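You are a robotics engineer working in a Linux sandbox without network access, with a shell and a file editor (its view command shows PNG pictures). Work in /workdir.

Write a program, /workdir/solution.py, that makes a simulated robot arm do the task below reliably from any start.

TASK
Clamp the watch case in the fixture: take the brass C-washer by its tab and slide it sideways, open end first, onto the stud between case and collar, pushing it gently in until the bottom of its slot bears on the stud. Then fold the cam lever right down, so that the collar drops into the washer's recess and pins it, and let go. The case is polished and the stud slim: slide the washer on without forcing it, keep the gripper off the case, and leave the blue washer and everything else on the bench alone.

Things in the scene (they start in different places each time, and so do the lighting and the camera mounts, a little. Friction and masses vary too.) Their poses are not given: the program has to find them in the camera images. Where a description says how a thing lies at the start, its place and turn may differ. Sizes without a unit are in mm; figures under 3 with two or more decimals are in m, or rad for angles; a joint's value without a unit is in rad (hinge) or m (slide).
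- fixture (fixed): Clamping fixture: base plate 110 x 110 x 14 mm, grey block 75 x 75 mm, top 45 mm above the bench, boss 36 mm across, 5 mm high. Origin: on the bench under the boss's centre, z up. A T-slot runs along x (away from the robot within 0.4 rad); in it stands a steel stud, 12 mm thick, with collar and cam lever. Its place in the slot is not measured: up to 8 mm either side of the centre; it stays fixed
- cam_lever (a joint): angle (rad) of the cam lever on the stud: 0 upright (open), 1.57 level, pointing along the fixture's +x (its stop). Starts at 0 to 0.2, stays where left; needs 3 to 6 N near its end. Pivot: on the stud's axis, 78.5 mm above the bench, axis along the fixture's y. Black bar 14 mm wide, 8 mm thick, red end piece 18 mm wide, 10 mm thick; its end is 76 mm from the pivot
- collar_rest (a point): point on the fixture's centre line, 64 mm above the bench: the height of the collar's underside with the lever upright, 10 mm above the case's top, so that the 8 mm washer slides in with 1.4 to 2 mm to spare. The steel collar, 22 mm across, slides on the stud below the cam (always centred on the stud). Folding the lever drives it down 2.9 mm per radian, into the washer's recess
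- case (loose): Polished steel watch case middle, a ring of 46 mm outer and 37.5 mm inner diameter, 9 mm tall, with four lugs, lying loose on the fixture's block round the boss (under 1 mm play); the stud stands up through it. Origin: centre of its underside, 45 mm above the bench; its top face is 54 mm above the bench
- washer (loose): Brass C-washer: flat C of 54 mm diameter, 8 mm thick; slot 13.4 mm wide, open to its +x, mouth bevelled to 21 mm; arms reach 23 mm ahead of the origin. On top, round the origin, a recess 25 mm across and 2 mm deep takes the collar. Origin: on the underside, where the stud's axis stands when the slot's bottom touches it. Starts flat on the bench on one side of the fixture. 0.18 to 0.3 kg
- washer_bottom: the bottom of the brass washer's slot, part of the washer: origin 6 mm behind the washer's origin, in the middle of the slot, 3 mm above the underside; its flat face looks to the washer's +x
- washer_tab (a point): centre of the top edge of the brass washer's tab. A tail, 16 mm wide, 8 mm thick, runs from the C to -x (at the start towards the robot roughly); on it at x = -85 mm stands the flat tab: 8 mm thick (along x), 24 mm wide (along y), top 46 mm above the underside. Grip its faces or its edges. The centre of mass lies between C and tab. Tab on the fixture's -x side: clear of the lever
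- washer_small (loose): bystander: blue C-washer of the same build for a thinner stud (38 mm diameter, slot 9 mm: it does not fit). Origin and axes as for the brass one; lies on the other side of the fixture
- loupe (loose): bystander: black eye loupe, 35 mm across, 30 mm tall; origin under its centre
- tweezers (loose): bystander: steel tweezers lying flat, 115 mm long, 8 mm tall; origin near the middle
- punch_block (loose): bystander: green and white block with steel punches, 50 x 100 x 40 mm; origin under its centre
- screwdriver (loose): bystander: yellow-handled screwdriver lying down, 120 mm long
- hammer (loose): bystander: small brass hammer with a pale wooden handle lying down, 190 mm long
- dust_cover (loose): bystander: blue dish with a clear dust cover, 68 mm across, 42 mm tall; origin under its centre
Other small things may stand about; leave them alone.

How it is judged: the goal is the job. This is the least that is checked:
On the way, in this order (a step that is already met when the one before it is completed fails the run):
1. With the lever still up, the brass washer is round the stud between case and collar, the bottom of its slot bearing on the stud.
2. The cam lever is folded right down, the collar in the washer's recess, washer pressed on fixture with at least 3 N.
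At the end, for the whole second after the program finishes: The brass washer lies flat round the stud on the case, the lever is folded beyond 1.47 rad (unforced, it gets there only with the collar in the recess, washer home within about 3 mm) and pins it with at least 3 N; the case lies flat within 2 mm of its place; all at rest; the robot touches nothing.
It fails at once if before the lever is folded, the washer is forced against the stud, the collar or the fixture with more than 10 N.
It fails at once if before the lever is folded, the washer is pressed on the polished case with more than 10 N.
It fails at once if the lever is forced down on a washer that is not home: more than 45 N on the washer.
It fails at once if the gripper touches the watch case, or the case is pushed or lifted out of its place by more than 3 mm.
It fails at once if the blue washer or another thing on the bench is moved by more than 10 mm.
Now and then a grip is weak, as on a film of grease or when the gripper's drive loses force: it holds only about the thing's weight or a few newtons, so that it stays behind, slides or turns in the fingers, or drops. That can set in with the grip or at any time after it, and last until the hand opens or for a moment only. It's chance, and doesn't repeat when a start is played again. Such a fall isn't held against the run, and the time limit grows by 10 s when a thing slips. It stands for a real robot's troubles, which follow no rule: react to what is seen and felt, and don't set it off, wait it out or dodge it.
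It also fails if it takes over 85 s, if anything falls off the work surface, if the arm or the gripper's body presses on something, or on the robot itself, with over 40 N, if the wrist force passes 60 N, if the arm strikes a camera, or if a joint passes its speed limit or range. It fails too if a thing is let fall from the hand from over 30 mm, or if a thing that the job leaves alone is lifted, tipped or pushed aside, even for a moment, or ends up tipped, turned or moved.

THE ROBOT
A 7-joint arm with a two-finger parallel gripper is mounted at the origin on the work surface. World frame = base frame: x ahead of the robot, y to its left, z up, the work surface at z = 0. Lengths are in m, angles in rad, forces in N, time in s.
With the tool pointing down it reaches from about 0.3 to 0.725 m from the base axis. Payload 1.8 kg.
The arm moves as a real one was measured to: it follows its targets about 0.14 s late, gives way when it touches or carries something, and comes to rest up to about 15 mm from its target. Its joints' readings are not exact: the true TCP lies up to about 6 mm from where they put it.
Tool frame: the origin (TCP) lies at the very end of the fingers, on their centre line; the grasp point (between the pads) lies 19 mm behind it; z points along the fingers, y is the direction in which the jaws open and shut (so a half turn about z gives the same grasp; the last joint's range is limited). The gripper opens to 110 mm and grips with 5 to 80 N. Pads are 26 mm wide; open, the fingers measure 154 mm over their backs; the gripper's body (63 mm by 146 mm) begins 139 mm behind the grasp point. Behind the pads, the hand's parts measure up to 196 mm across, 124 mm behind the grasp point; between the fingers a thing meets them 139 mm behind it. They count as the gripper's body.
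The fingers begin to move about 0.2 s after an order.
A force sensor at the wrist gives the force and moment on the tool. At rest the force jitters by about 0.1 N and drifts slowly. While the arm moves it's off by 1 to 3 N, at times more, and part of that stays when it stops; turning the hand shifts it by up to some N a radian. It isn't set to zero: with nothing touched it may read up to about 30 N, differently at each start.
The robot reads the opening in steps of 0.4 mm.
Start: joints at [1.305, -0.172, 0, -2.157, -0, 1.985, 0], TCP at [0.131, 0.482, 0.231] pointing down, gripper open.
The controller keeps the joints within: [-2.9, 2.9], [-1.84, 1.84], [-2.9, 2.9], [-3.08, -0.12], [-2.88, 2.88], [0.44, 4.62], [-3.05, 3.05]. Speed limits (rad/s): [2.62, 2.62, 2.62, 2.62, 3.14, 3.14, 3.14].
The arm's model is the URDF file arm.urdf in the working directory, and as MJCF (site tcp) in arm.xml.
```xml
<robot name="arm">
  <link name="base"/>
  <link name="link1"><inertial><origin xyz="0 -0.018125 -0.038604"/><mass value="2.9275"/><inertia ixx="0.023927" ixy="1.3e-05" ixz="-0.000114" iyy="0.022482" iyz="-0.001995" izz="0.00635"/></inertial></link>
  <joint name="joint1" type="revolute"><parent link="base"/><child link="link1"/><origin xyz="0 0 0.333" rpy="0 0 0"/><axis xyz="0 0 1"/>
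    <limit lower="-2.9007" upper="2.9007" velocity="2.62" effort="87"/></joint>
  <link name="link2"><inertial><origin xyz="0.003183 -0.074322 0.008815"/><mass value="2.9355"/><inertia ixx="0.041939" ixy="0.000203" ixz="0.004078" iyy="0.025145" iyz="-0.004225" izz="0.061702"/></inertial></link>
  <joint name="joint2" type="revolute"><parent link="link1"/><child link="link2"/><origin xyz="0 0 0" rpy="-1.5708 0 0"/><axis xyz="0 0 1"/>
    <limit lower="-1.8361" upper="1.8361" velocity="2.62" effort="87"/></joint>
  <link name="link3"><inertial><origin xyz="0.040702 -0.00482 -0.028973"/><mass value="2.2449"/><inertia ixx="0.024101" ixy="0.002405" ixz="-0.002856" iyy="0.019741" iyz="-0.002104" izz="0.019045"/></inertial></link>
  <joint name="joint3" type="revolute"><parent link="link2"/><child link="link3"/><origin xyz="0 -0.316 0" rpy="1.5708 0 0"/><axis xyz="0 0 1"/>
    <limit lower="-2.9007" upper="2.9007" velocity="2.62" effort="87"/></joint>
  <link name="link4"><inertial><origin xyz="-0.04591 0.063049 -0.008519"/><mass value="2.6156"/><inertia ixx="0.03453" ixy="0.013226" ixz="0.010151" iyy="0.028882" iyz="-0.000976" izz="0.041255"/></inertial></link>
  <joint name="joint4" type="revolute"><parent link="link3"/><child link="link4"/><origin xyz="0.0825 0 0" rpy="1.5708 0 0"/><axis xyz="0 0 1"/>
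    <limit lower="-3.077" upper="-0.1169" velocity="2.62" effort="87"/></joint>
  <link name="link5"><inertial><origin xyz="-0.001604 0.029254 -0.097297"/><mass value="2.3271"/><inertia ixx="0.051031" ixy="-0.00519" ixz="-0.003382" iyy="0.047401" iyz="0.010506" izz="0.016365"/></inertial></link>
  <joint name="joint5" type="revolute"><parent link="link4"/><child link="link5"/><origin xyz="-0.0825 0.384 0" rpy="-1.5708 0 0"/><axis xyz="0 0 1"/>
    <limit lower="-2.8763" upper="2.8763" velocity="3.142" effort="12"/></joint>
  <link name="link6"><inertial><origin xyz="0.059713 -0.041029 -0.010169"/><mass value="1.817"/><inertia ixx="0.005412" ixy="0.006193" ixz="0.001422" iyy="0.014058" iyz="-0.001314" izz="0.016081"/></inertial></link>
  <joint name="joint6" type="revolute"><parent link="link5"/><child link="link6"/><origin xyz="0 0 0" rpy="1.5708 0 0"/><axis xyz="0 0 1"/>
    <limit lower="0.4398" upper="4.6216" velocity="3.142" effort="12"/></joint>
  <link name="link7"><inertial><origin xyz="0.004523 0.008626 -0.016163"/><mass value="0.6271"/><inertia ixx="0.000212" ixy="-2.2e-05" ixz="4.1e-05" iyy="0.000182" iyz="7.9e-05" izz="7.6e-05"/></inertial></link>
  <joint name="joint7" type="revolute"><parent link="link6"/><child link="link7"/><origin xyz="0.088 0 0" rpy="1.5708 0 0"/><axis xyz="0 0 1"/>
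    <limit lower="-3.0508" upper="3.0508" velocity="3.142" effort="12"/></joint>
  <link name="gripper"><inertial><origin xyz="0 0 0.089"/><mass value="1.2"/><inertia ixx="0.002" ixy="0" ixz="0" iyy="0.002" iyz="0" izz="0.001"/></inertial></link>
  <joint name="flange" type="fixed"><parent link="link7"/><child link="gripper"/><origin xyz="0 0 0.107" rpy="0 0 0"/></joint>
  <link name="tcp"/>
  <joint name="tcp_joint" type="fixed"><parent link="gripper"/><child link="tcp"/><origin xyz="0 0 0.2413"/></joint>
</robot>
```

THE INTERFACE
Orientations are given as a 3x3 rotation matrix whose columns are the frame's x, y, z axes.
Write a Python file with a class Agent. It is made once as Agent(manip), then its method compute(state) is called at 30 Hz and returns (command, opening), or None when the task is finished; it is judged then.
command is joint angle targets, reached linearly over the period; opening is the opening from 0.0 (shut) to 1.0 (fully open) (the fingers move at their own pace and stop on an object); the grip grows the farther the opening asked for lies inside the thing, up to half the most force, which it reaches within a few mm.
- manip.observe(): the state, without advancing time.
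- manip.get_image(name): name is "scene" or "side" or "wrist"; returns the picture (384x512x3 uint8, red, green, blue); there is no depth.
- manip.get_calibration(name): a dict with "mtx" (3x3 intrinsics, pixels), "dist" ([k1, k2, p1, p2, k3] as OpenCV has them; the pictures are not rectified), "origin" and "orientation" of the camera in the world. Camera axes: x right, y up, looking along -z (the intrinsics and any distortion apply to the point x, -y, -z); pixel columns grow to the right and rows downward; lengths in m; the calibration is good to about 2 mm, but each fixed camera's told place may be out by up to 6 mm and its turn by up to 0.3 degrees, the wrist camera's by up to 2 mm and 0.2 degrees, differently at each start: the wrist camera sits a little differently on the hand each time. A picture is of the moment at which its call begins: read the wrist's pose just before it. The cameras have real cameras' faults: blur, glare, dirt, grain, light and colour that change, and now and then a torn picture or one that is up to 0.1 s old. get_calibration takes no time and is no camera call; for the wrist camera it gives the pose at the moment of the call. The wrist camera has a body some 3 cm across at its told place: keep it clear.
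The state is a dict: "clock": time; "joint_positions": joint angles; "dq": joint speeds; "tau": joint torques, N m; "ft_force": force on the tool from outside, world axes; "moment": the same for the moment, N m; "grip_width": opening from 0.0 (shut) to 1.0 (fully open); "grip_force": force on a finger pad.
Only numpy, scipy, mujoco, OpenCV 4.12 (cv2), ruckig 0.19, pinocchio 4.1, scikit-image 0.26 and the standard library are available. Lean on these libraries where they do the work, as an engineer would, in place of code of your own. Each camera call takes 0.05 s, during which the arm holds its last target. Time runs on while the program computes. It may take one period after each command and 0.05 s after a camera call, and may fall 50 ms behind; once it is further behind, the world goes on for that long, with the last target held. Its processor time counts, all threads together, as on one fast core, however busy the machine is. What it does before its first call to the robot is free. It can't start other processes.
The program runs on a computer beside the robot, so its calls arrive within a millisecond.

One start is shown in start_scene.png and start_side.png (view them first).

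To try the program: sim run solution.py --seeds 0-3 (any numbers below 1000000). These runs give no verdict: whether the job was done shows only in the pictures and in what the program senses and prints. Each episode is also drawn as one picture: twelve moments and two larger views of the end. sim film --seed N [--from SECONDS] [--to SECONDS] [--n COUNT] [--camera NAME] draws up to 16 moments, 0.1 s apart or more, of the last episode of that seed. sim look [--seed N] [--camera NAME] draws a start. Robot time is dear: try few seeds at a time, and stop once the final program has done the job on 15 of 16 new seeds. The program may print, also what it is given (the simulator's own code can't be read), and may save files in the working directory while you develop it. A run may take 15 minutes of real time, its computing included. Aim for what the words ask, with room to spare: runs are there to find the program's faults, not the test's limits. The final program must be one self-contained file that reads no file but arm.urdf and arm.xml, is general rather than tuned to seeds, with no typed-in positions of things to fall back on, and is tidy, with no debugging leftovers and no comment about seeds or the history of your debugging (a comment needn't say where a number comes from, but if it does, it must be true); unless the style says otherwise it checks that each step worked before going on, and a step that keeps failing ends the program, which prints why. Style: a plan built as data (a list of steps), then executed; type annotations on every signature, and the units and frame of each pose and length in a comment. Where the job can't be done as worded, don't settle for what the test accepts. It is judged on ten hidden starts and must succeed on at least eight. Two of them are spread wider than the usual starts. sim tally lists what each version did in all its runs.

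View /workdir/start_scene.png

View /workdir/start_side.png

```bash
cd /workdir; ls -la; cat arm.xml; sim --help; nproc; which python python3; python3 -c "import matplotlib"
```

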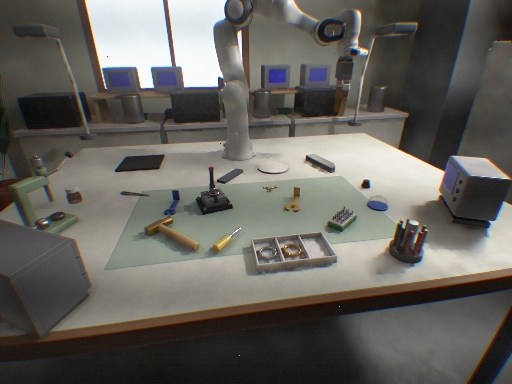

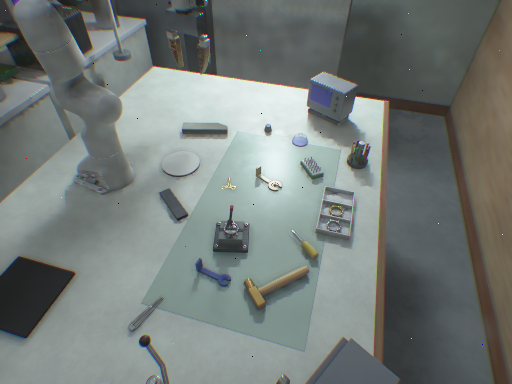

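```text
total 480
drwxr-xr-x  3 agent agent   4096 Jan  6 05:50 .
drwxr-xr-x 23 root  root    4096 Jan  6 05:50 ..
-rw-r--r--  1 agent agent   3548 Jan  1  1970 arm.urdf
-rw-r--r--  1 agent agent   2515 Jan  1  1970 arm.xml
drwxr-xr-x  2 agent agent   4096 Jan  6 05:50 pics
-rw-r--r--  1 agent agent 260527 Jan  1  1970 start_scene.png
-rw-r--r--  1 agent agent 208014 Jan  1  1970 start_side.png
<mujoco model="arm">
  <compiler angle="radian" eulerseq="XYZ"/>
  <worldbody>
    <body name="link1" pos="0 0 0.333" euler="0 0 0">
      <joint name="joint1" axis="0 0 1" range="-2.9007 2.9007" armature="0.22"/>
      <inertial pos="0 -0.018125 -0.038604" mass="2.9275" fullinertia="0.023927 0.022482 0.00635 1.3e-05 -0.000114 -0.001995"/>
      <body name="link2" pos="0 0 0" euler="-1.5708 0 0">
        <joint name="joint2" axis="0 0 1" range="-1.8361 1.8361" armature="0.194"/>
        <inertial pos="0.003183 -0.074322 0.008815" mass="2.9355" fullinertia="0.041939 0.025145 0.061702 0.000203 0.004078 -0.004225"/>
        <body name="link3" pos="0 -0.316 0" euler="1.5708 0 0">
          <joint name="joint3" axis="0 0 1" range="-2.9007 2.9007" armature="0.172"/>
          <inertial pos="0.040702 -0.00482 -0.028973" mass="2.2449" fullinertia="0.024101 0.019741 0.019045 0.002405 -0.002856 -0.002104"/>
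          <body name="link4" pos="0.0825 0 0" euler="1.5708 0 0">
            <joint name="joint4" axis="0 0 1" range="-3.077 -0.1169" armature="0.162"/>
            <inertial pos="-0.04591 0.063049 -0.008519" mass="2.6156" fullinertia="0.03453 0.028882 0.041255 0.013226 0.010151 -0.000976"/>
            <body name="link5" pos="-0.0825 0.384 0" euler="-1.5708 0 0">
              <joint name="joint5" axis="0 0 1" range="-2.8763 2.8763" armature="0.018"/>
              <inertial pos="-0.001604 0.029254 -0.097297" mass="2.3271" fullinertia="0.051031 0.047401 0.016365 -0.00519 -0.003382 0.010506"/>
              <body name="link6" pos="0 0 0" euler="1.5708 0 0">
                <joint name="joint6" axis="0 0 1" range="0.4398 4.6216" armature="0.047"/>
                <inertial pos="0.059713 -0.041029 -0.010169" mass="1.817" fullinertia="0.005412 0.014058 0.016081 0.006193 0.001422 -0.001314"/>
                <body name="link7" pos="0.088 0 0" euler="1.5708 0 0">
                  <joint name="joint7" axis="0 0 1" range="-3.0508 3.0508" armature="0.038"/>
                  <inertial pos="0.004523 0.008626 -0.016163" mass="0.6271" fullinertia="0.000212 0.000182 7.6e-05 -2.2e-05 4.1e-05 7.9e-05"/>
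                  <body name="gripper" pos="0 0 0.107" euler="0 0 0">
                    <inertial pos="0 0 0.089" mass="1.2" diaginertia="0.002 0.002 0.001"/>
                    <site name="tcp" pos="0 0 0.2413"/>
                  </body>
                </body>
              </body>
            </body>
          </body>
        </body>
      </body>
    </body>
  </worldbody>
</mujoco>usage: sim [-h] {run,look,film,tally} ...

positional arguments:
  {run,look,film,tally}

options:
  -h, --help            show this help message and exit
4
/bin/python
/bin/python3
Traceback (most recent call last):
  File "<string>", line 1, in <module>
    import matplotlib
ModuleNotFoundError: No module named 'matplotlib'
```

```bash
cd /workdir; for c in run look film tally; do sim $c --help; done; ls pics; python -c "import PIL; print(PIL.__version__)"; python --version; pip list 2>/dev/null
```

```bash
cd /workdir; python -c "
import cv2
a=cv2.imread('start_side.png')[150:300,180:330]; b=cv2.imread('start_scene.png')[130:280,160:310]
import numpy as np
cv2.imwrite('/tmp/z.png',cv2.resize(np.hstack([a,b]),None,fx=5,fy=5,interpolation=cv2.INTER_CUBIC))"
```

View /tmp/z.png

```text
usage: sim run [-h] [--seeds SEEDS] [--film] program

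positional arguments:
  program

options:
  -h, --help     show this help message and exit
  --seeds SEEDS
  --film
usage: sim look [-h] [--seed SEED] [--camera CAMERA]

options:
  -h, --help       show this help message and exit
  --seed SEED
  --camera CAMERA
usage: sim film [-h] [--seed SEED] [--from START] [--to STOP] [--n N]
                [--camera CAMERA]

options:
  -h, --help       show this help message and exit
  --seed SEED
  --from START
  --to STOP
  --n N
  --camera CAMERA
usage: sim tally [-h] [program]

positional arguments:
  program

options:
  -h, --help  show this help message and exit
12.3.0
Python 3.13.15
```

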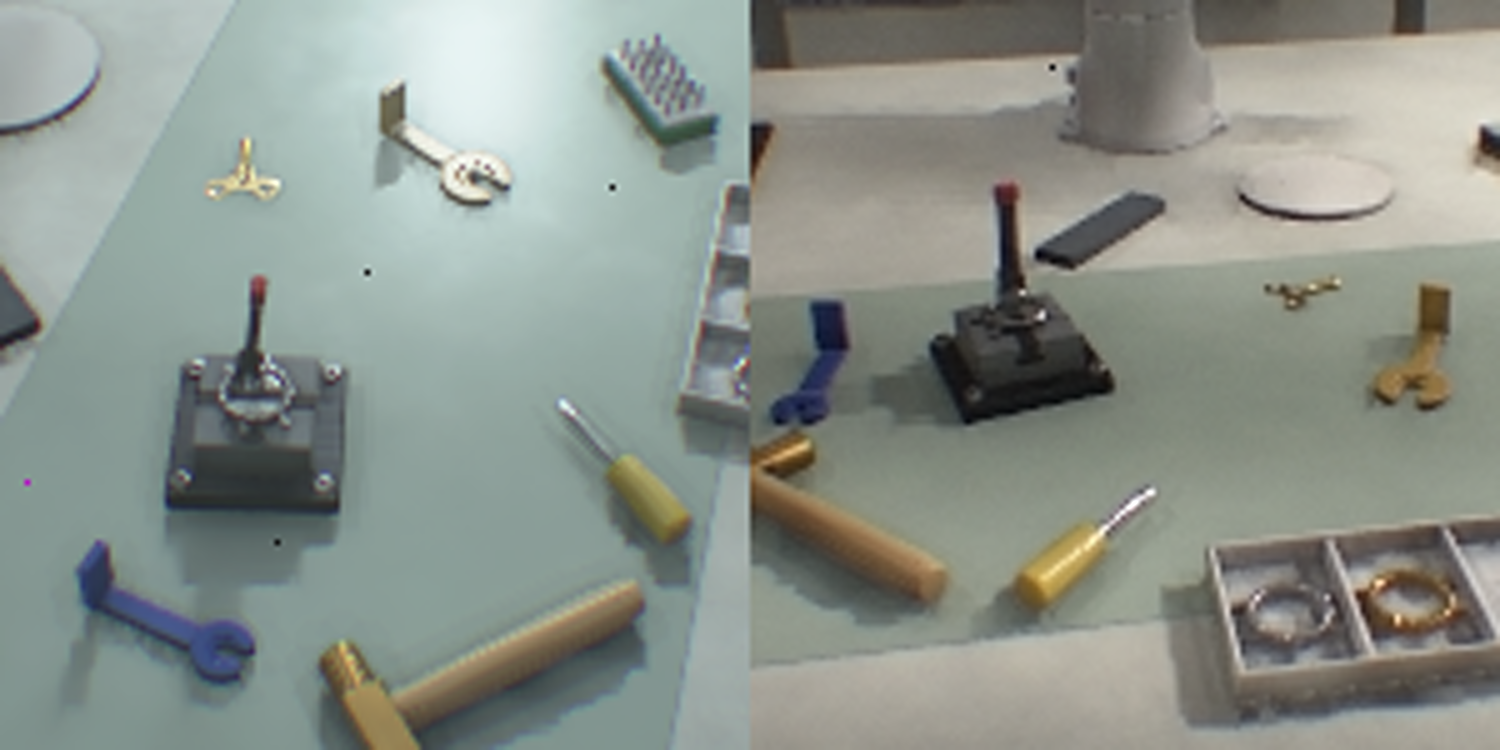

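```bash
cd /workdir; time sim look --seed 1; sim look --seed 1 --camera wrist; ls -la pics
```

```text
picture: /workdir/pics/look_1.png
picture: /workdir/pics/look_2.png
total 460
drwxr-xr-x 2 agent agent   4096 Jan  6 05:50 .
drwxr-xr-x 3 agent agent   4096 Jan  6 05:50 ..
-rw-r--r-- 1 agent agent 226401 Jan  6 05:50 look_1.png
-rw-r--r-- 1 agent agent 229594 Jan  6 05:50 look_2.png

real	0m3.792s
user	0m0.043s
sys	0m0.015s
```

View /workdir/pics/look_1.png

View /workdir/pics/look_2.png

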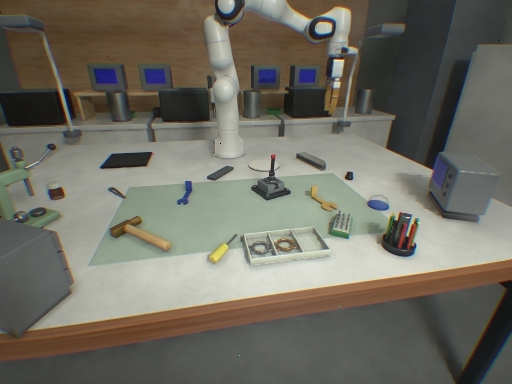

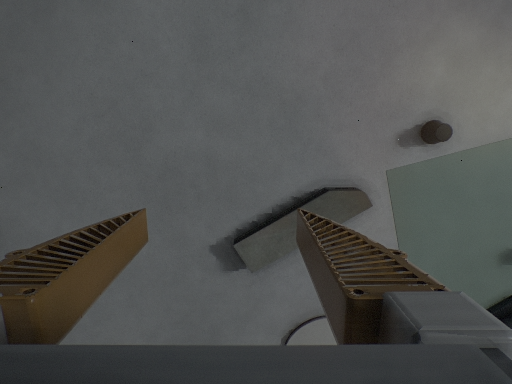

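```bash
mkdir -p /workdir/dev /workdir/data; cd /workdir; cat > dev/p0.py <<'E'
import numpy as np, mujoco, cv2, pickle, os, time
np.set_printoptions(precision=4,suppress=True)
class Agent:
    def __init__(s,manip):
        s.m=manip; s.M=mujoco.MjModel.from_xml_path('arm.xml'); s.D=mujoco.MjData(s.M)
        s.n=0
    def compute(s,st):
        print(st, os.getcwd())
        s.D.qpos[:]=st['joint_positions']; mujoco.mj_kinematics(s.M,s.D)
        p=s.D.site_xpos[0]; R=s.D.site_xmat[0].reshape(3,3)
        print(p,R)
        for n in ['scene','side','wrist']:
            c=s.m.get_calibration(n); print(n,c)
        print('cam in tool',R.T@(c['origin']-p),R.T@c['orientation'])
        return None
E
sim run dev/p0.py --seeds 0-1
```

```text
seed 0: ran (1.3 s)
  peaks (forces smoothed over 0.04 s; joint_speed as a share of its limit): {'wrist_N': 0.03, 'joint_speed': 0.0}
  printed:
    {'clock': 0.0, 'joint_positions': array([ 1.305 , -0.1711, -0.0014, -2.1562, -0.    ,  1.9852,  0.    ]), 'dq': array([-0.0009, -0.0008, -0.001 ,  0.    ,  0.0004,  0.0018,  0.0002]), 'tau': array([  0.1589, -27.0415,   0.1219,  25.1192,   0.7212,   2.6538,
            -0.0379]), 'ft_force': array([ 2.9862,  5.5328, -9.2542]), 'moment': array([ 0.1426, -0.1788, -0.0631]), 'grip_force': 0.0, 'grip_width': 0.9998552036199095} /workdir
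    [0.132  0.4825 0.2311] [[ 0.264   0.9645 -0.0002]
     [ 0.9645 -0.264   0.0001]
     [ 0.     -0.0002 -1.    ]]
    scene {'mtx': array([[271.208,   0.   , 253.124],
           [  0.   , 270.472, 185.908],
           [  0.   ,   0.   ,   1.   ]]), 'dist': array([ 0.057, -0.05 ,  0.   ,  0.   ,  0.   ]), 'origin': array([ 1.3973, -0.1187,  0.494 ]), 'orientation': array([[ 0.1564, -0.4462,  0.8812],
           [ 0.9877,  0.0652, -0.1423],
           [ 0.006 ,  0.8926,  0.4509]])}
    side {'mtx': array([[340.856,   0.   , 255.568],
           [  0.   , 340.856, 191.656],
           [  0.   ,   0.   ,   1.   ]]), 'dist': array([0., 0., 0., 0., 0.]), 'origin': array([ 0.7921, -0.7749,  0.8747]), 'orientation': array([[ 0.9629, -0.1946,  0.1868],
           [ 0.2696,  0.6769, -0.685 ],
           [ 0.0068,  0.7099,  0.7042]])}
    wrist {'mtx': array([[314.368,   0.   , 249.524],
           [  0.   , 313.496, 193.508],
           [  0.   ,   0.   ,   1.   ]]), 'dist': array([-0.0515,  0.0546, -0.0006,  0.0004, -0.0178]), 'origin': array([0.1701, 0.5452, 0.4525]), 'orientation': array([[ 0.9646,  0.2574,  0.0578],
           [-0.2638,  0.9419,  0.2078],
           [-0.001 , -0.2157,  0.9765]])}
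    cam in tool [ 0.0706  0.0201 -0.2214] [[ 0.0002  0.9765  0.2157]
     [ 1.     -0.0004  0.0007]
     [ 0.0008  0.2157 -0.9765]]
seed 1: ran (1.3 s)
  peaks (forces smoothed over 0.04 s; joint_speed as a share of its limit): {'wrist_N': 0.03, 'joint_speed': 0.0}
  printed:
    {'clock': 0.0, 'joint_positions': array([ 1.305 , -0.1711, -0.0014, -2.1562,  0.    ,  1.9852, -0.    ]), 'dq': array([-0.0008, -0.0004,  0.001 ,  0.0009,  0.0005,  0.001 ,  0.0004]), 'tau': array([  0.1602, -27.0316,   0.1267,  25.131 ,   0.73  ,   2.6576,
            -0.0381]), 'ft_force': array([ 0.7668, -5.4219, -2.3903]), 'moment': array([-0.0578,  0.0076, -0.0555]), 'grip_force': 0.0, 'grip_width': 0.9998552036199095} /workdir
    [0.132  0.4825 0.2311] [[ 0.264   0.9645 -0.0002]
     [ 0.9645 -0.264   0.0001]
     [ 0.     -0.0003 -1.    ]]
    scene {'mtx': array([[271.208,   0.   , 253.124],
           [  0.   , 270.472, 185.908],
           [  0.   ,   0.   ,   1.   ]]), 'dist': array([ 0.057, -0.05 ,  0.   ,  0.   ,  0.   ]), 'origin': array([ 1.4001, -0.1401,  0.4557]), 'orientation': array([[ 0.1893, -0.4147,  0.8901],
           [ 0.9819,  0.0716, -0.1755],
           [ 0.009 ,  0.9072,  0.4207]])}
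    side {'mtx': array([[340.856,   0.   , 255.568],
           [  0.   , 340.856, 191.656],
           [  0.   ,   0.   ,   1.   ]]), 'dist': array([0., 0., 0., 0., 0.]), 'origin': array([ 0.7917, -0.7606,  0.8891]), 'orientation': array([[ 0.9693, -0.1607,  0.1858],
           [ 0.2449,  0.6944, -0.6767],
           [-0.0203,  0.7015,  0.7124]])}
    wrist {'mtx': array([[314.368,   0.   , 249.524],
           [  0.   , 313.496, 193.508],
           [  0.   ,   0.   ,   1.   ]]), 'dist': array([-0.0515,  0.0546, -0.0006,  0.0004, -0.0178]), 'origin': array([0.1701, 0.5452, 0.4525]), 'orientation': array([[ 0.9646,  0.2574,  0.0578],
           [-0.2638,  0.9419,  0.2078],
           [-0.001 , -0.2157,  0.9765]])}
    cam in tool [ 0.0705  0.0201 -0.2214] [[ 0.0002  0.9765  0.2157]
     [ 1.     -0.0003  0.0007]
     [ 0.0008  0.2157 -0.9765]]
2 run
```

```bash
cd /workdir; rm pics/*; for s in 2 3 4 5 6 7 8 9 10 11 12 13; do sim look --seed $s --camera side; done >/dev/null; python -c "
import cv2,glob,os,numpy as np
f=sorted(glob.glob('pics/look*'),key=os.path.getmtime); print(f)
im=[cv2.imread(x)[80:384,80:440] for x in f]
cv2.imwrite('/tmp/z.png',np.vstack([np.hstack(im[i:i+4]) for i in (0,4,8)]))"
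```

View /tmp/z.png

```text
['pics/look_3.png', 'pics/look_4.png', 'pics/look_5.png', 'pics/look_6.png', 'pics/look_7.png', 'pics/look_8.png', 'pics/look_9.png', 'pics/look_10.png', 'pics/look_11.png', 'pics/look_12.png', 'pics/look_13.png', 'pics/look_14.png']
```

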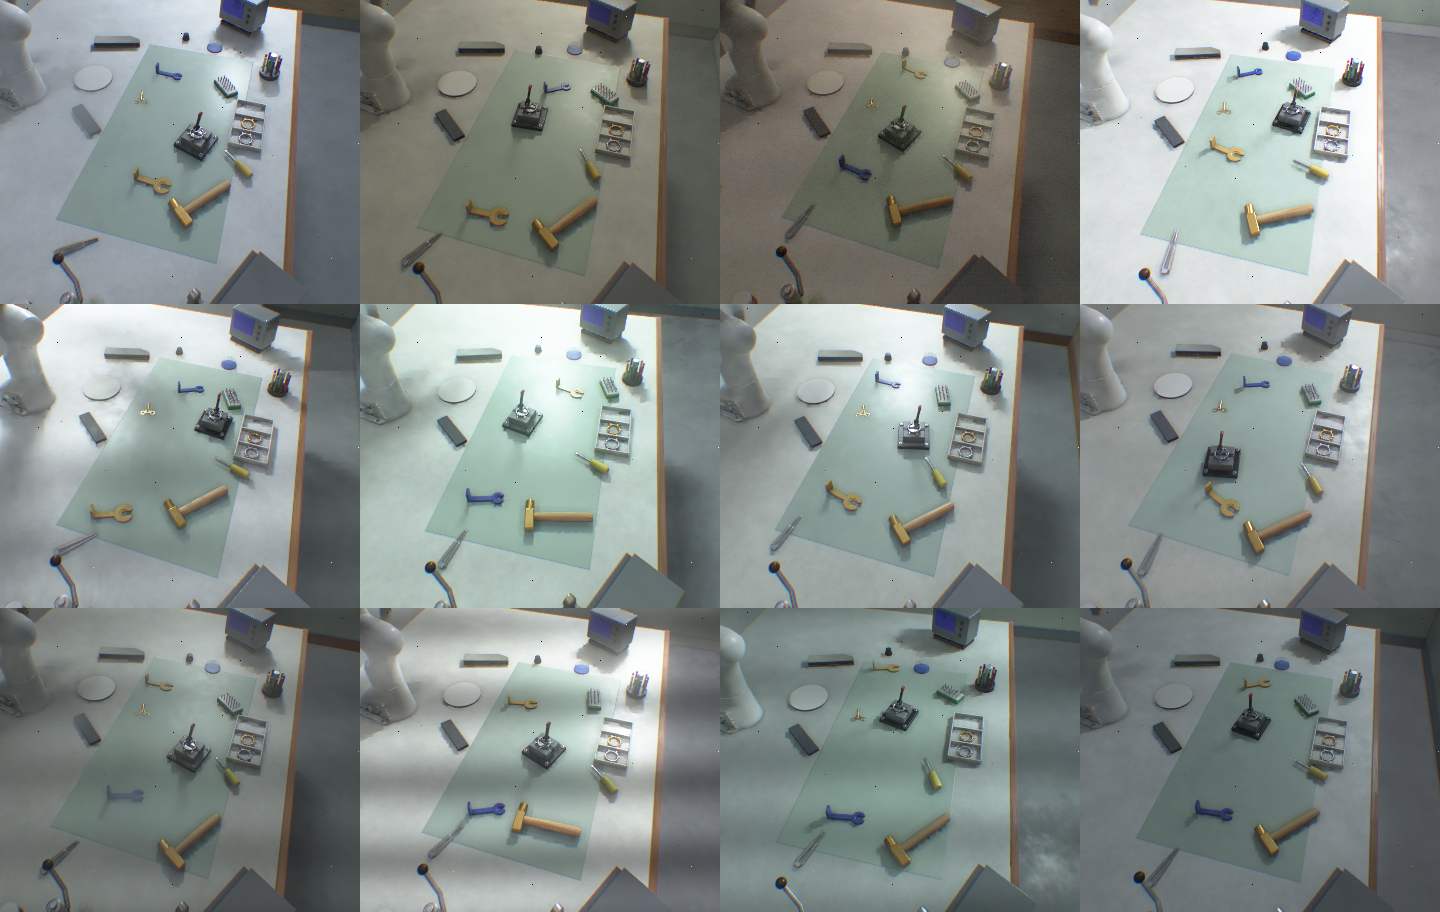

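```bash
cd /workdir; cat > dev/base.py <<'E'
import numpy as np, mujoco, cv2, pickle, os, time
from scipy.spatial.transform import Rotation as Rot
np.set_printoptions(precision=4,suppress=True,linewidth=200)
def down(yaw):
    c,s=np.cos(yaw),np.sin(yaw); return np.array([[c,s,0],[s,-c,0],[0,0,-1.]])
class Base:
    def __init__(s,manip):
        s.m=manip; s.M=mujoco.MjModel.from_xml_path('arm.xml'); s.D=mujoco.MjData(s.M)
        s.g=None; s.log=[]; s.pics=[]; s.op=1.; s.ki=0; s.I=np.zeros(7); s.hist=[]
    def fk(s,q):
        s.D.qpos[:]=q; mujoco.mj_kinematics(s.M,s.D); return s.D.site_xpos[0].copy(), s.D.site_xmat[0].reshape(3,3).copy()
    def ik(s,p,R,q):
        q=q.copy(); J=np.zeros((6,7))
        for i in range(10):
            a,b=s.fk(q); mujoco.mj_comPos(s.M,s.D); mujoco.mj_jacSite(s.M,s.D,J[:3],J[3:],0)
            e=np.r_[p-a,Rot.from_matrix(R@b.T).as_rotvec()]
            if np.abs(e).max()<1e-6: break
            J2=J.copy(); J2[:,2]=0
            q+=np.linalg.lstsq(J2,e,rcond=None)[0]
        return q
    def compute(s,st):
        s.st=st
        if s.g is None:
            s.q=st['joint_positions'].copy(); s.p,s.R=s.fk(s.q); s.g=s.run(); s.tag='%.3f'%abs(st['ft_force'][0])
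        try: next(s.g)
        except StopIteration:
            pickle.dump((s.log,s.pics),open(f'data/{s.name}_{s.tag}.pkl','wb')); print(s.tag); return None
        s.q=s.ik(s.p,s.R,s.q); s.hist.append(s.q)
        s.I+=s.ki/30*(s.hist[max(-5,-len(s.hist))]-st['joint_positions'])
        s.log.append(dict(st,qref=s.q,cmd=s.q+s.I,pref=s.p.copy(),p=s.fk(st['joint_positions'])[0],op=s.op))
        return s.q+s.I,s.op
    def move(s,p,R,T):
        p0,R0=s.p.copy(),s.R.copy(); rv=Rot.from_matrix(R@R0.T).as_rotvec(); n=int(T*30)
        for i in range(1,n+1):
            u=i/n; u=u**3*(10-15*u+6*u*u); s.p=p0+u*(np.array(p)-p0); s.R=Rot.from_rotvec(u*rv).as_matrix()@R0; yield
    def wait(s,T):
        for i in range(int(T*30)): yield
    def snap(s,n='wrist'):
        c=s.m.get_calibration(n); st=s.m.observe(); s.pics.append(dict(cam=n,cal=c,tcp=s.fk(st['joint_positions']),t=st['clock'],img=s.m.get_image(n)))
E
cat > dev/p1.py <<'E'
class Agent(Base):
    name='p1'
    def run(s):
        s.snap('side'); s.snap('scene')
        yield from s.move([.45,.2,.3],down(0),2); yield from s.wait(1); s.snap()
        yield from s.move([.45,-.2,.3],down(0),2); yield from s.wait(1); s.snap()
        yield from s.move([.45,0,.3],down(0),1.5); yield from s.wait(1); s.snap()
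        # slow ramps open loop
        for d in ([.02,0,0],[-.02,0,0],[0,.02,0],[0,-.02,0],[0,0,-.02],[0,0,.02]):
            p0=s.p.copy()
            for i in range(45):
                s.p=p0+np.array(d)*(i+1)/45; yield
            yield from s.wait(.4)
        s.ki=3
        yield from s.wait(1.5)
        for d in ([.02,0,0],[-.02,0,0],[0,.02,0],[0,-.02,0],[0,0,-.02],[0,0,.02]):
            p0=s.p.copy()
            for i in range(45):
                s.p=p0+np.array(d)*(i+1)/45; yield
            yield from s.wait(.7)
        s.op=0; yield from s.wait(1.5); s.snap(); s.snap('side')
E
cat dev/base.py dev/p1.py > dev/run.py; sim run dev/run.py --seeds 0
cat > dev/plot.py <<'E'
import numpy as np, cv2
def plot(rows,fn='/tmp/z.png',W=1500,H=170):
    out=[]
    cols=[(0,0,220),(0,150,0),(220,0,0),(0,150,200),(180,0,180),(150,150,0),(0,0,0)]
    for name,t,Y in rows:
        Y=np.array(Y,float).reshape(len(t),-1); t=np.array(t); im=np.full((H,W,3),255,np.uint8)
        lo,hi=np.nanmin(Y),np.nanmax(Y)+1e-9
        X=lambda t_:(50+(t_-t[0])/(t[-1]-t[0])*(W-60)); F=lambda y:H-15-(y-lo)/(hi-lo)*(H-30)
        for k in range(int(t[0])+1,int(t[-1])+1):
            cv2.line(im,(int(X(k)),0),(int(X(k)),H),(230,)*3); cv2.putText(im,str(k),(int(X(k)),H-2),0,.33,(0,0,0))
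        for y in np.linspace(lo,hi,5):
            cv2.line(im,(50,int(F(y))),(W,int(F(y))),(230,)*3); cv2.putText(im,'%.3g'%y,(0,int(F(y))),0,.38,(0,0,0))
        for j in range(Y.shape[1]): cv2.polylines(im,[np.int32(np.c_[X(t),F(Y[:,j])]*8)],False,cols[j%7],1,cv2.LINE_AA,3)
        cv2.putText(im,name,(60,12),0,.45,(0,0,0)); out.append(im)
    cv2.imwrite(fn,np.vstack(out))
E
python - <<'E'
import sys; sys.path.insert(0,'dev')
from plot import *; import pickle,glob
log,pics=pickle.load(open(glob.glob('data/p1*')[0],'rb'))
g=lambda k:np.array([l[k] for l in log]); t=g('clock'); m=t>8.5
plot([('err mm',t,(g('p')-g('pref'))*1e3)]+[('xyz'[i],t[m],np.c_[g('p')[m,i],g('pref')[m,i]]*1e3) for i in range(3)]+[('F',t,g('ft_force')-g('ft_force')[0]),('qerr',t[m],(g('cmd')-g('joint_positions'))[m]),('w',t,g('grip_width'))])
im=[p['img'][...,::-1] for p in pics]
cv2.imwrite('/tmp/y.png',np.vstack([np.hstack(im[2:5]),np.hstack(im[5:7]+im[:1])]))
E
```

View /tmp/z.png

View /tmp/y.png

```text
seed 0: ran (37.75 s)
  peaks (forces smoothed over 0.04 s; joint_speed as a share of its limit): {'wrist_N': 1.5, 'joint_speed': 0.34}
  printed:
    2.986
seed 0 drawn, picture: /workdir/pics/film_3_0.png
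1 run
```

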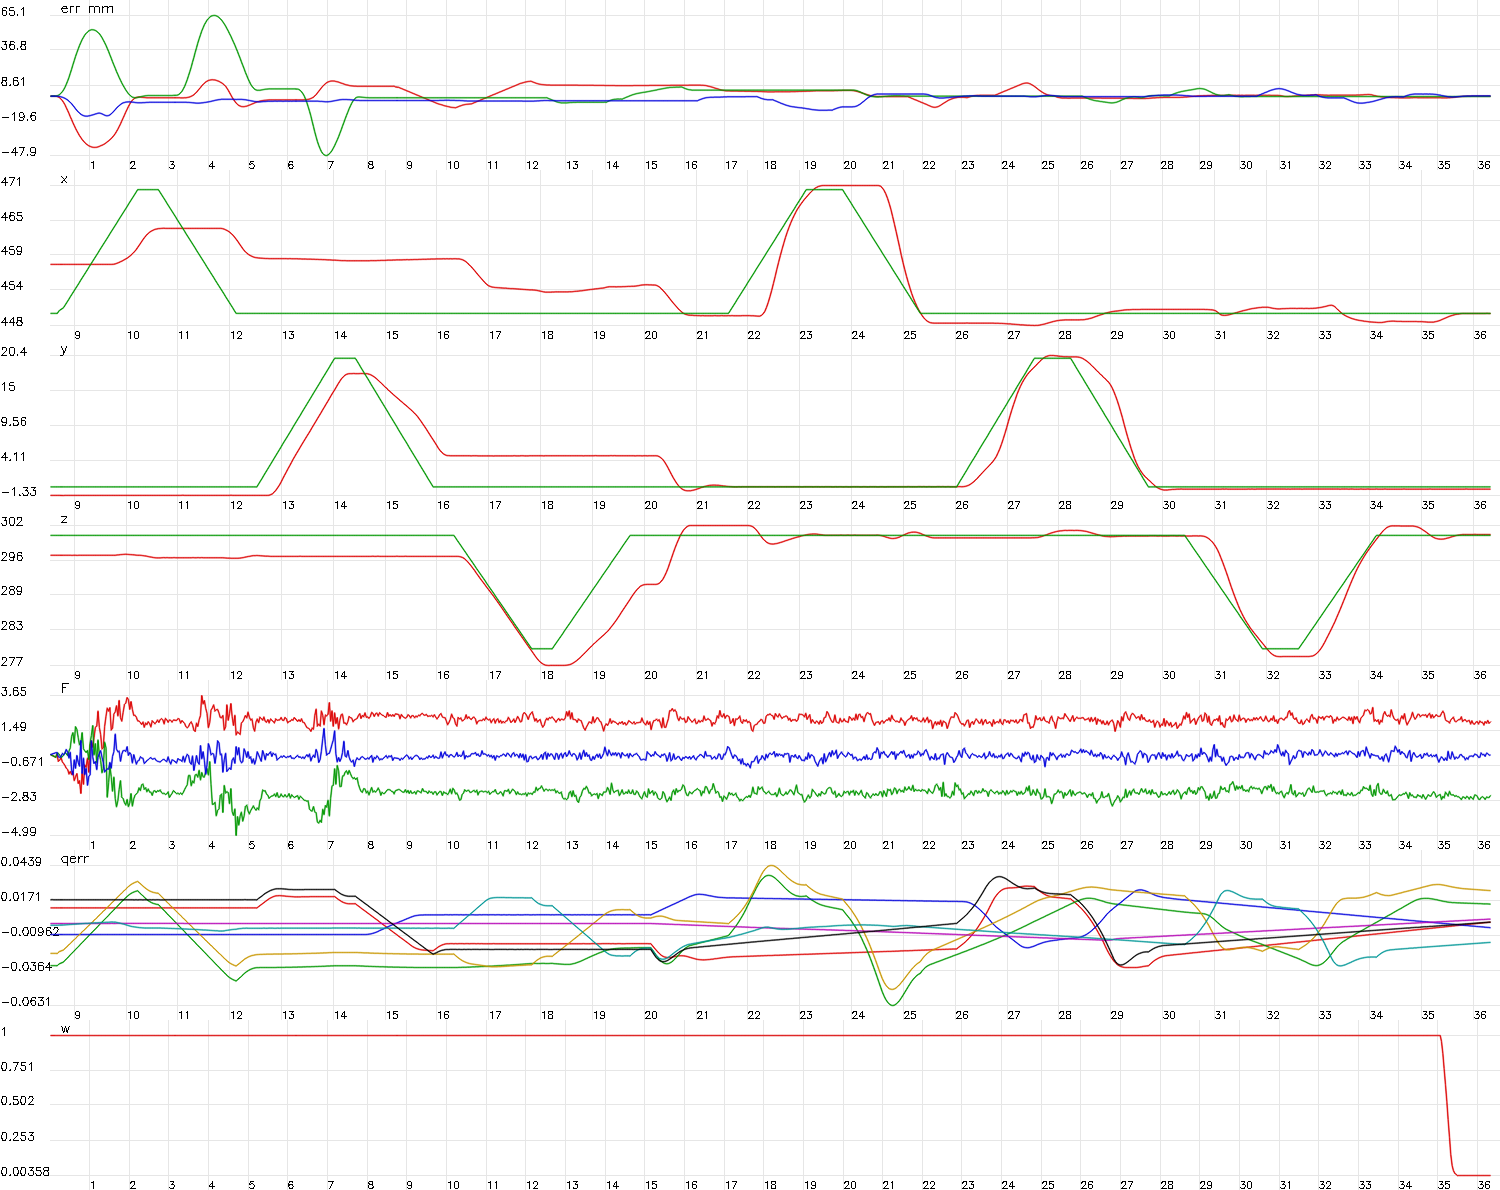

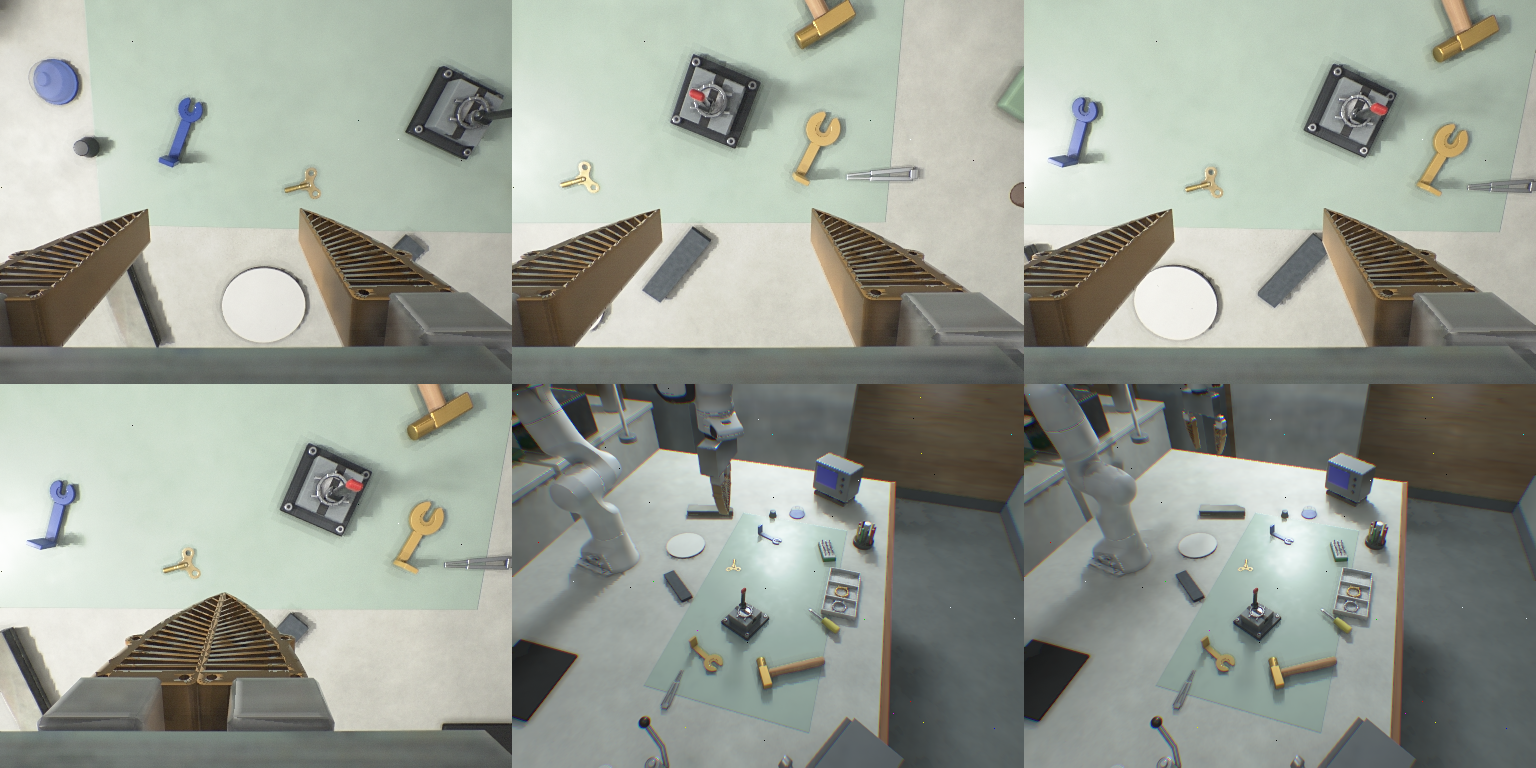

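```bash
cd /workdir; cat > dev/ident.py <<'E'
import sys; sys.path.insert(0,'dev')
from plot import *; import pickle,glob,mujoco
np.set_printoptions(precision=3,suppress=True,linewidth=200)
log,pics=pickle.load(open(glob.glob('data/p1*')[0],'rb'))
g=lambda k:np.array([l[k] for l in log]); t=g('clock'); q=g('joint_positions'); cmd=g('cmd'); dq=g('dq'); tau=g('tau')
M=mujoco.MjModel.from_xml_path('arm.xml'); D=mujoco.MjData(M)
G=[];Js=[]
for qi in q:
    D.qpos[:]=qi; mujoco.mj_forward(M,D); G.append(D.qfrc_bias.copy()); J=np.zeros((6,7)); mujoco.mj_jacSite(M,D,J[:3],J[3:],0); Js.append(J)
G=np.array(G);Js=np.array(Js); r=tau-G
print(np.unique(np.round(np.diff(t),3)))
plot([(f'j{j+1} tau-g, 50*err, 10dq',t,np.c_[r[:,j],50*(cmd-q)[:,j],10*np.clip(dq[:,j],-.2,.2)]) for j in range(7)])
m=np.where(t>8.5)[0]
for lag in range(0,5):
    X=np.c_[cmd[m-lag]-q[m],dq[m],np.ones(len(m))]; c=np.linalg.lstsq(X,r[m],rcond=None)[0]; print(lag,(X@c-r[m]).std(0))
    if lag==2: print(c.T)
print(q[300:320].std(0), np.diff(q[270:280],axis=0)*1e3)
E
python dev/ident.py
```

View /tmp/z.png

```text
[0.033 0.083 0.133]
0 [0.055 0.086 0.036 0.083 0.011 0.025 0.012]
1 [0.031 0.042 0.025 0.045 0.009 0.014 0.009]
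2 [0.018 0.039 0.021 0.023 0.008 0.009 0.008]
[[141.711   2.72  108.814  -3.03   12.601  -1.431 -15.921 -12.907  -0.432  -8.085   0.515  -2.35    0.198   0.955   0.03 ]
 [  5.414 141.837   3.92  -88.717  -1.516 -19.133  -3.625  -0.142 -16.894   0.407   9.137   0.498   2.629   0.595  -0.005]
 [108.109   2.272 166.995  -2.697   8.574  -1.639 -15.366  -8.674  -0.41  -15.384   0.587  -2.374   0.388   0.731   0.064]
 [ -2.221 -91.161  -2.212 135.892  -0.018  34.272   1.464  -0.054   8.58   -0.024 -15.499   0.593  -3.58   -0.165   0.003]
 [ 11.619  -0.187   8.34    0.237  52.736   0.399   3.297  -0.742  -0.079  -0.246   0.031  -1.794   0.001  -0.425  -0.017]
 [  0.435 -21.372   0.114  36.076  -0.048  47.275  -0.326   0.072   2.391   0.077  -3.597   0.649  -4.484  -0.038   0.   ]
 [-13.987  -0.074 -13.051   0.053   3.767  -0.105  24.781   1.693   0.059   1.717  -0.068  -0.011  -0.048  -2.754  -0.024]]
3 [0.039 0.081 0.03  0.052 0.01  0.016 0.01 ]
4 [0.065 0.128 0.045 0.091 0.012 0.025 0.013]
[0.    0.003 0.    0.003 0.    0.    0.   ] [[ 0.011  0.005  0.013 -0.017 -0.014 -0.002  0.005]
 [-0.005 -0.008 -0.011  0.014  0.013 -0.004 -0.007]
 [-0.004 -0.001  0.002 -0.001  0.002  0.003  0.007]
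 [ 0.     0.014 -0.01  -0.001  0.011 -0.008 -0.013]
 [ 0.01  -0.008  0.005 -0.008 -0.006  0.01   0.006]
 [-0.009  0.006 -0.003  0.007 -0.006  0.002 -0.006]
 [ 0.     0.006  0.003  0.003 -0.011 -0.009  0.01 ]
 [ 0.    -0.005 -0.008 -0.01   0.009  0.009  0.005]
 [ 0.01  -0.001 -0.004 -0.005 -0.004  0.003 -0.003]]
```

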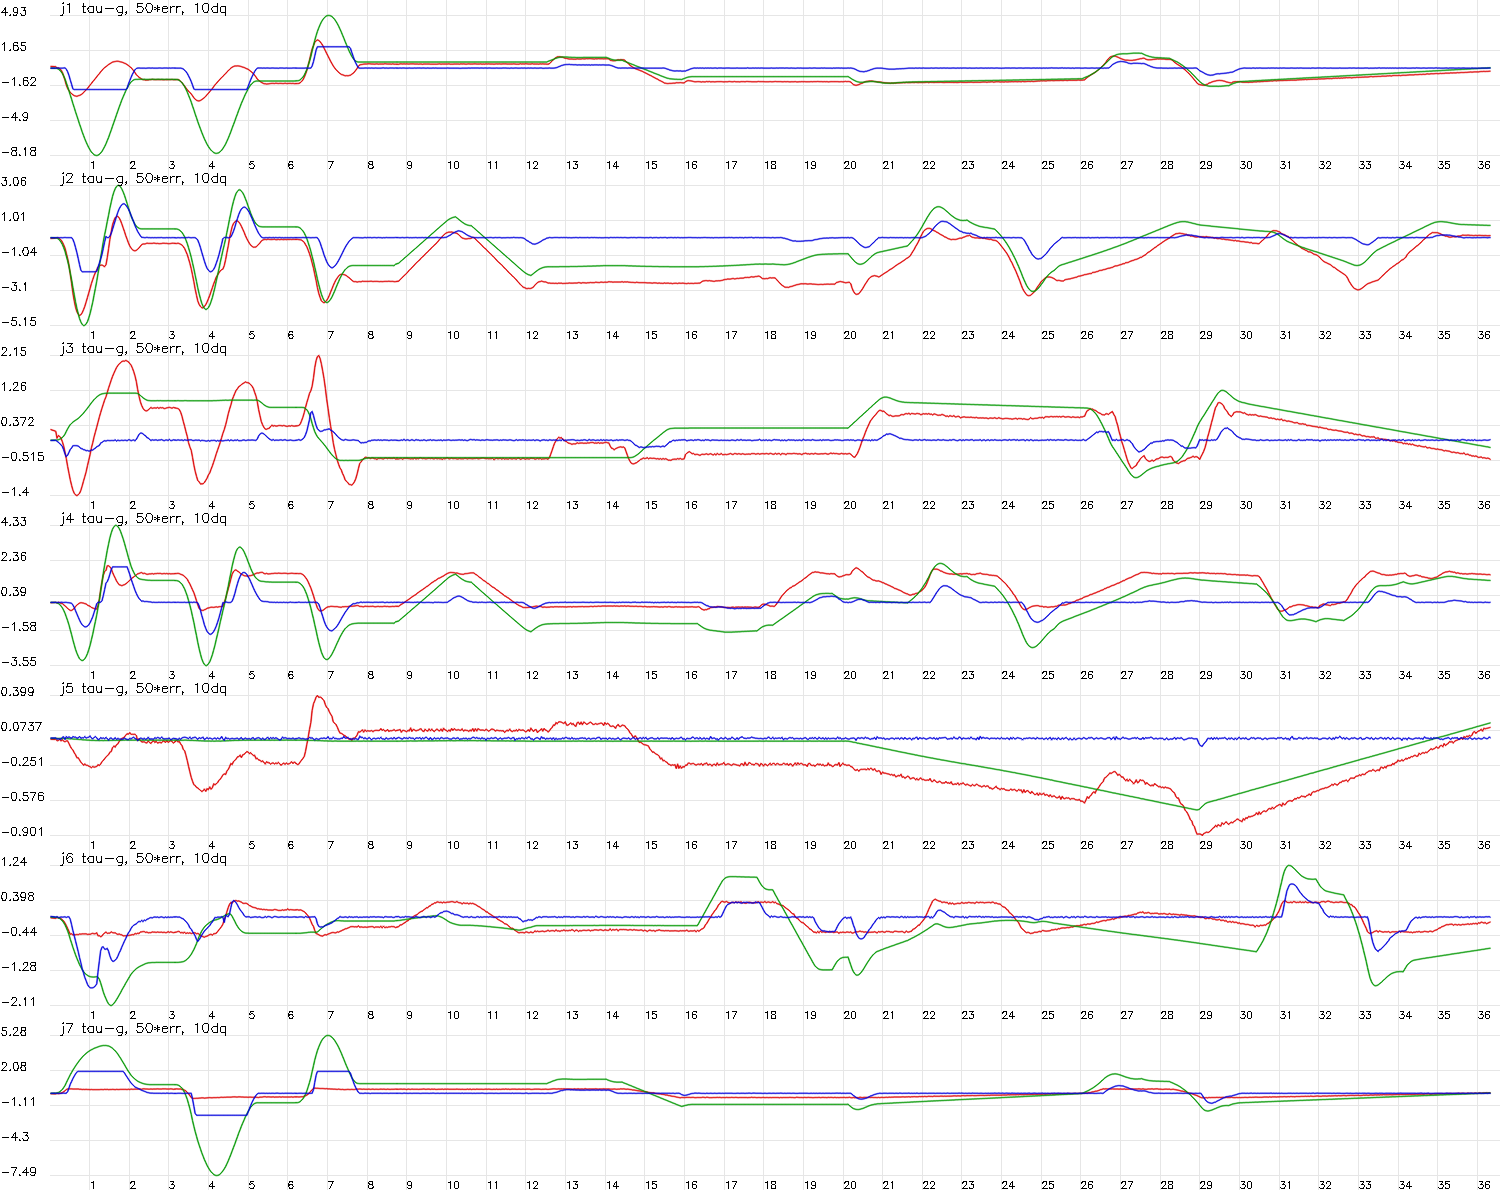

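```bash
cd /workdir; cat >> dev/ident.py <<'E'
print('----')
m=np.arange(5,len(t)-1); m=m[(np.abs(t[m]-t[m-4]-4/30)<1e-3)]
for off in (0,.107,.2413):
  for lag in (1.8,2,2.1,2.2,2.4):
    A=[];b=[]
    for i in m:
        k=int(lag); f=lag-k; e=cmd[i-k]*(1-f)+cmd[i-k-1]*f-q[i]; J=Js[i].copy()
        J[:3]+=np.cross(J[3:].T,[0,0,off]).T
        A.append(np.c_[np.diag(e),J[:3].T@J[:3]@e,J[3:].T@J[3:]@e,-np.diag(dq[i]),-J[:3].T@J[:3]@dq[i],-J[3:].T@J[3:]@dq[i]]); b.append(r[i])
    A=np.vstack(A);b=np.hstack(b); c=np.linalg.lstsq(A,b,rcond=None)[0]; print(off,lag,(A@c-b).std().round(4),c.round(1))
# friction
ddq=np.gradient(dq,t,axis=0); fr=[]
for i in range(len(t)):
    D.qpos[:]=q[i];D.qvel[:]=dq[i];D.qacc[:]=ddq[i]; mujoco.mj_inverse(M,D); fr.append(tau[i]-D.qfrc_inverse)
fr=np.array(fr)
for j in range(7):
    print(j+1,[ (lo,np.median(fr[(dq[:,j]>lo)&(dq[:,j]<hi),j]).round(2)) for lo,hi in [(-2,-.2),(-.2,-.05),(-.05,-.015),(-.015,-.005),(.005,.015),(.015,.05),(.05,.2),(.2,2)] if ((dq[:,j]>lo)&(dq[:,j]<hi)).any()])
E
python dev/ident.py | sed -n '/----/,$p' | sed 's/np.float64//g'
```

```text
----
0 1.8 0.2452 [ 36.2  62.   52.4  12.6  -1.   24.8  11.  294.1  13.3   4.4   9.4  -4.7   3.3 -15.5   6.4   1.1  26.4   1.7]
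0 2 0.2486 [ 36.1  62.2  52.5  12.5  -1.4  24.9  11.  295.9  13.4   4.2   9.2  -5.6   3.2 -13.4   6.3   1.   24.7   1.6]
0 2.1 0.2501 [ 36.1  62.3  52.6  12.4  -1.5  25.   10.9 296.5  13.4   4.    9.   -6.    3.2 -12.6   6.3   1.   23.8   1.6]
0 2.2 0.2519 [ 36.1  62.4  52.7  12.4  -1.6  25.1  10.9 297.1  13.5   3.9   8.9  -6.4   3.2 -11.9   6.2   0.9  22.9   1.6]
0 2.4 0.2561 [ 36.   62.6  52.8  12.3  -1.7  25.2  10.9 298.1  13.5   3.7   8.6  -7.1   3.1 -10.4   6.1   0.9  21.    1.5]
0.107 1.8 0.1549 [ 36.   49.   55.   14.6  14.3  27.1   9.5 363.1  15.9   4.6   7.9   1.9   3.9 -10.6   5.6   0.9  31.8   2. ]
0.107 2 0.159 [ 36.1  49.   55.1  14.4  13.8  27.3   9.3 366.1  16.2   4.4   7.8   0.8   3.9  -9.1   5.5   0.8  29.8   2. ]
0.107 2.1 0.1611 [ 36.1  49.   55.2  14.4  13.6  27.3   9.3 367.1  16.3   4.3   7.7   0.3   3.8  -8.5   5.4   0.8  28.7   1.9]
0.107 2.2 0.1636 [ 36.1  49.1  55.2  14.3  13.5  27.4   9.2 368.1  16.3   4.2   7.6  -0.1   3.8  -8.    5.4   0.8  27.6   1.9]
0.107 2.4 0.1698 [ 36.   49.2  55.3  14.2  13.2  27.5   9.1 369.7  16.4   3.9   7.4  -1.    3.7  -6.9   5.3   0.7  25.4   1.8]
0.2413 1.8 0.0235 [ 39.9  29.6  51.9  24.9  37.1  25.7  10.  404.6  15.    5.2   6.1   6.4   5.3  -0.2   2.1   1.   35.1   1.9]
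0.2413 2 0.0378 [ 40.1  29.4  52.   24.9  36.6  25.9   9.8 408.7  15.4   5.    6.    5.1   5.2   0.2   2.    0.9  33.    1.9]
0.2413 2.1 0.0449 [ 40.2  29.3  52.   24.8  36.4  25.9   9.7 410.1  15.5   4.8   5.9   4.6   5.2   0.4   2.    0.8  31.8   1.8]
0.2413 2.2 0.0524 [ 40.2  29.3  52.   24.8  36.2  25.9   9.6 411.3  15.6   4.7   5.9   4.1   5.1   0.5   1.9   0.8  30.6   1.8]
0.2413 2.4 0.0681 [ 40.3  29.2  52.   24.7  36.   26.    9.5 413.6  15.8   4.4   5.8   3.1   4.9   0.8   1.8   0.7  28.2   1.7]
1 [(-2, (-1.07)), (-0.2, (-1.35)), (-0.05, (-1.37)), (-0.015, (-1.37)), (0.005, (0.88)), (0.015, (0.87)), (0.05, (0.86)), (0.2, (0.64))]
2 [(-2, (-2.67)), (-0.2, (-2.76)), (-0.05, (-2.74)), (-0.015, (-2.75)), (0.005, (0.14)), (0.015, (0.14)), (0.05, (0.12))]
3 [(-0.05, (-0.45)), (-0.015, (-0.44)), (0.005, (0.66)), (0.015, (0.62)), (0.05, (0.35))]
4 [(-0.2, (-0.26)), (-0.05, (-0.26)), (-0.015, (-0.26)), (0.005, (1.64)), (0.015, (1.63)), (0.05, (1.63)), (0.2, (1.58))]
5 [(-0.015, (-0.87))]
6 [(-0.2, (-0.36)), (-0.05, (-0.36)), (-0.015, (-0.36)), (0.005, (0.35)), (0.015, (0.35)), (0.05, (0.35))]
7 [(-2, (-0.38)), (-0.2, (-0.39)), (-0.05, (-0.38)), (-0.015, (-0.39)), (0.005, (0.39)), (0.015, (0.39)), (0.05, (0.38)), (0.2, (0.36))]
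```

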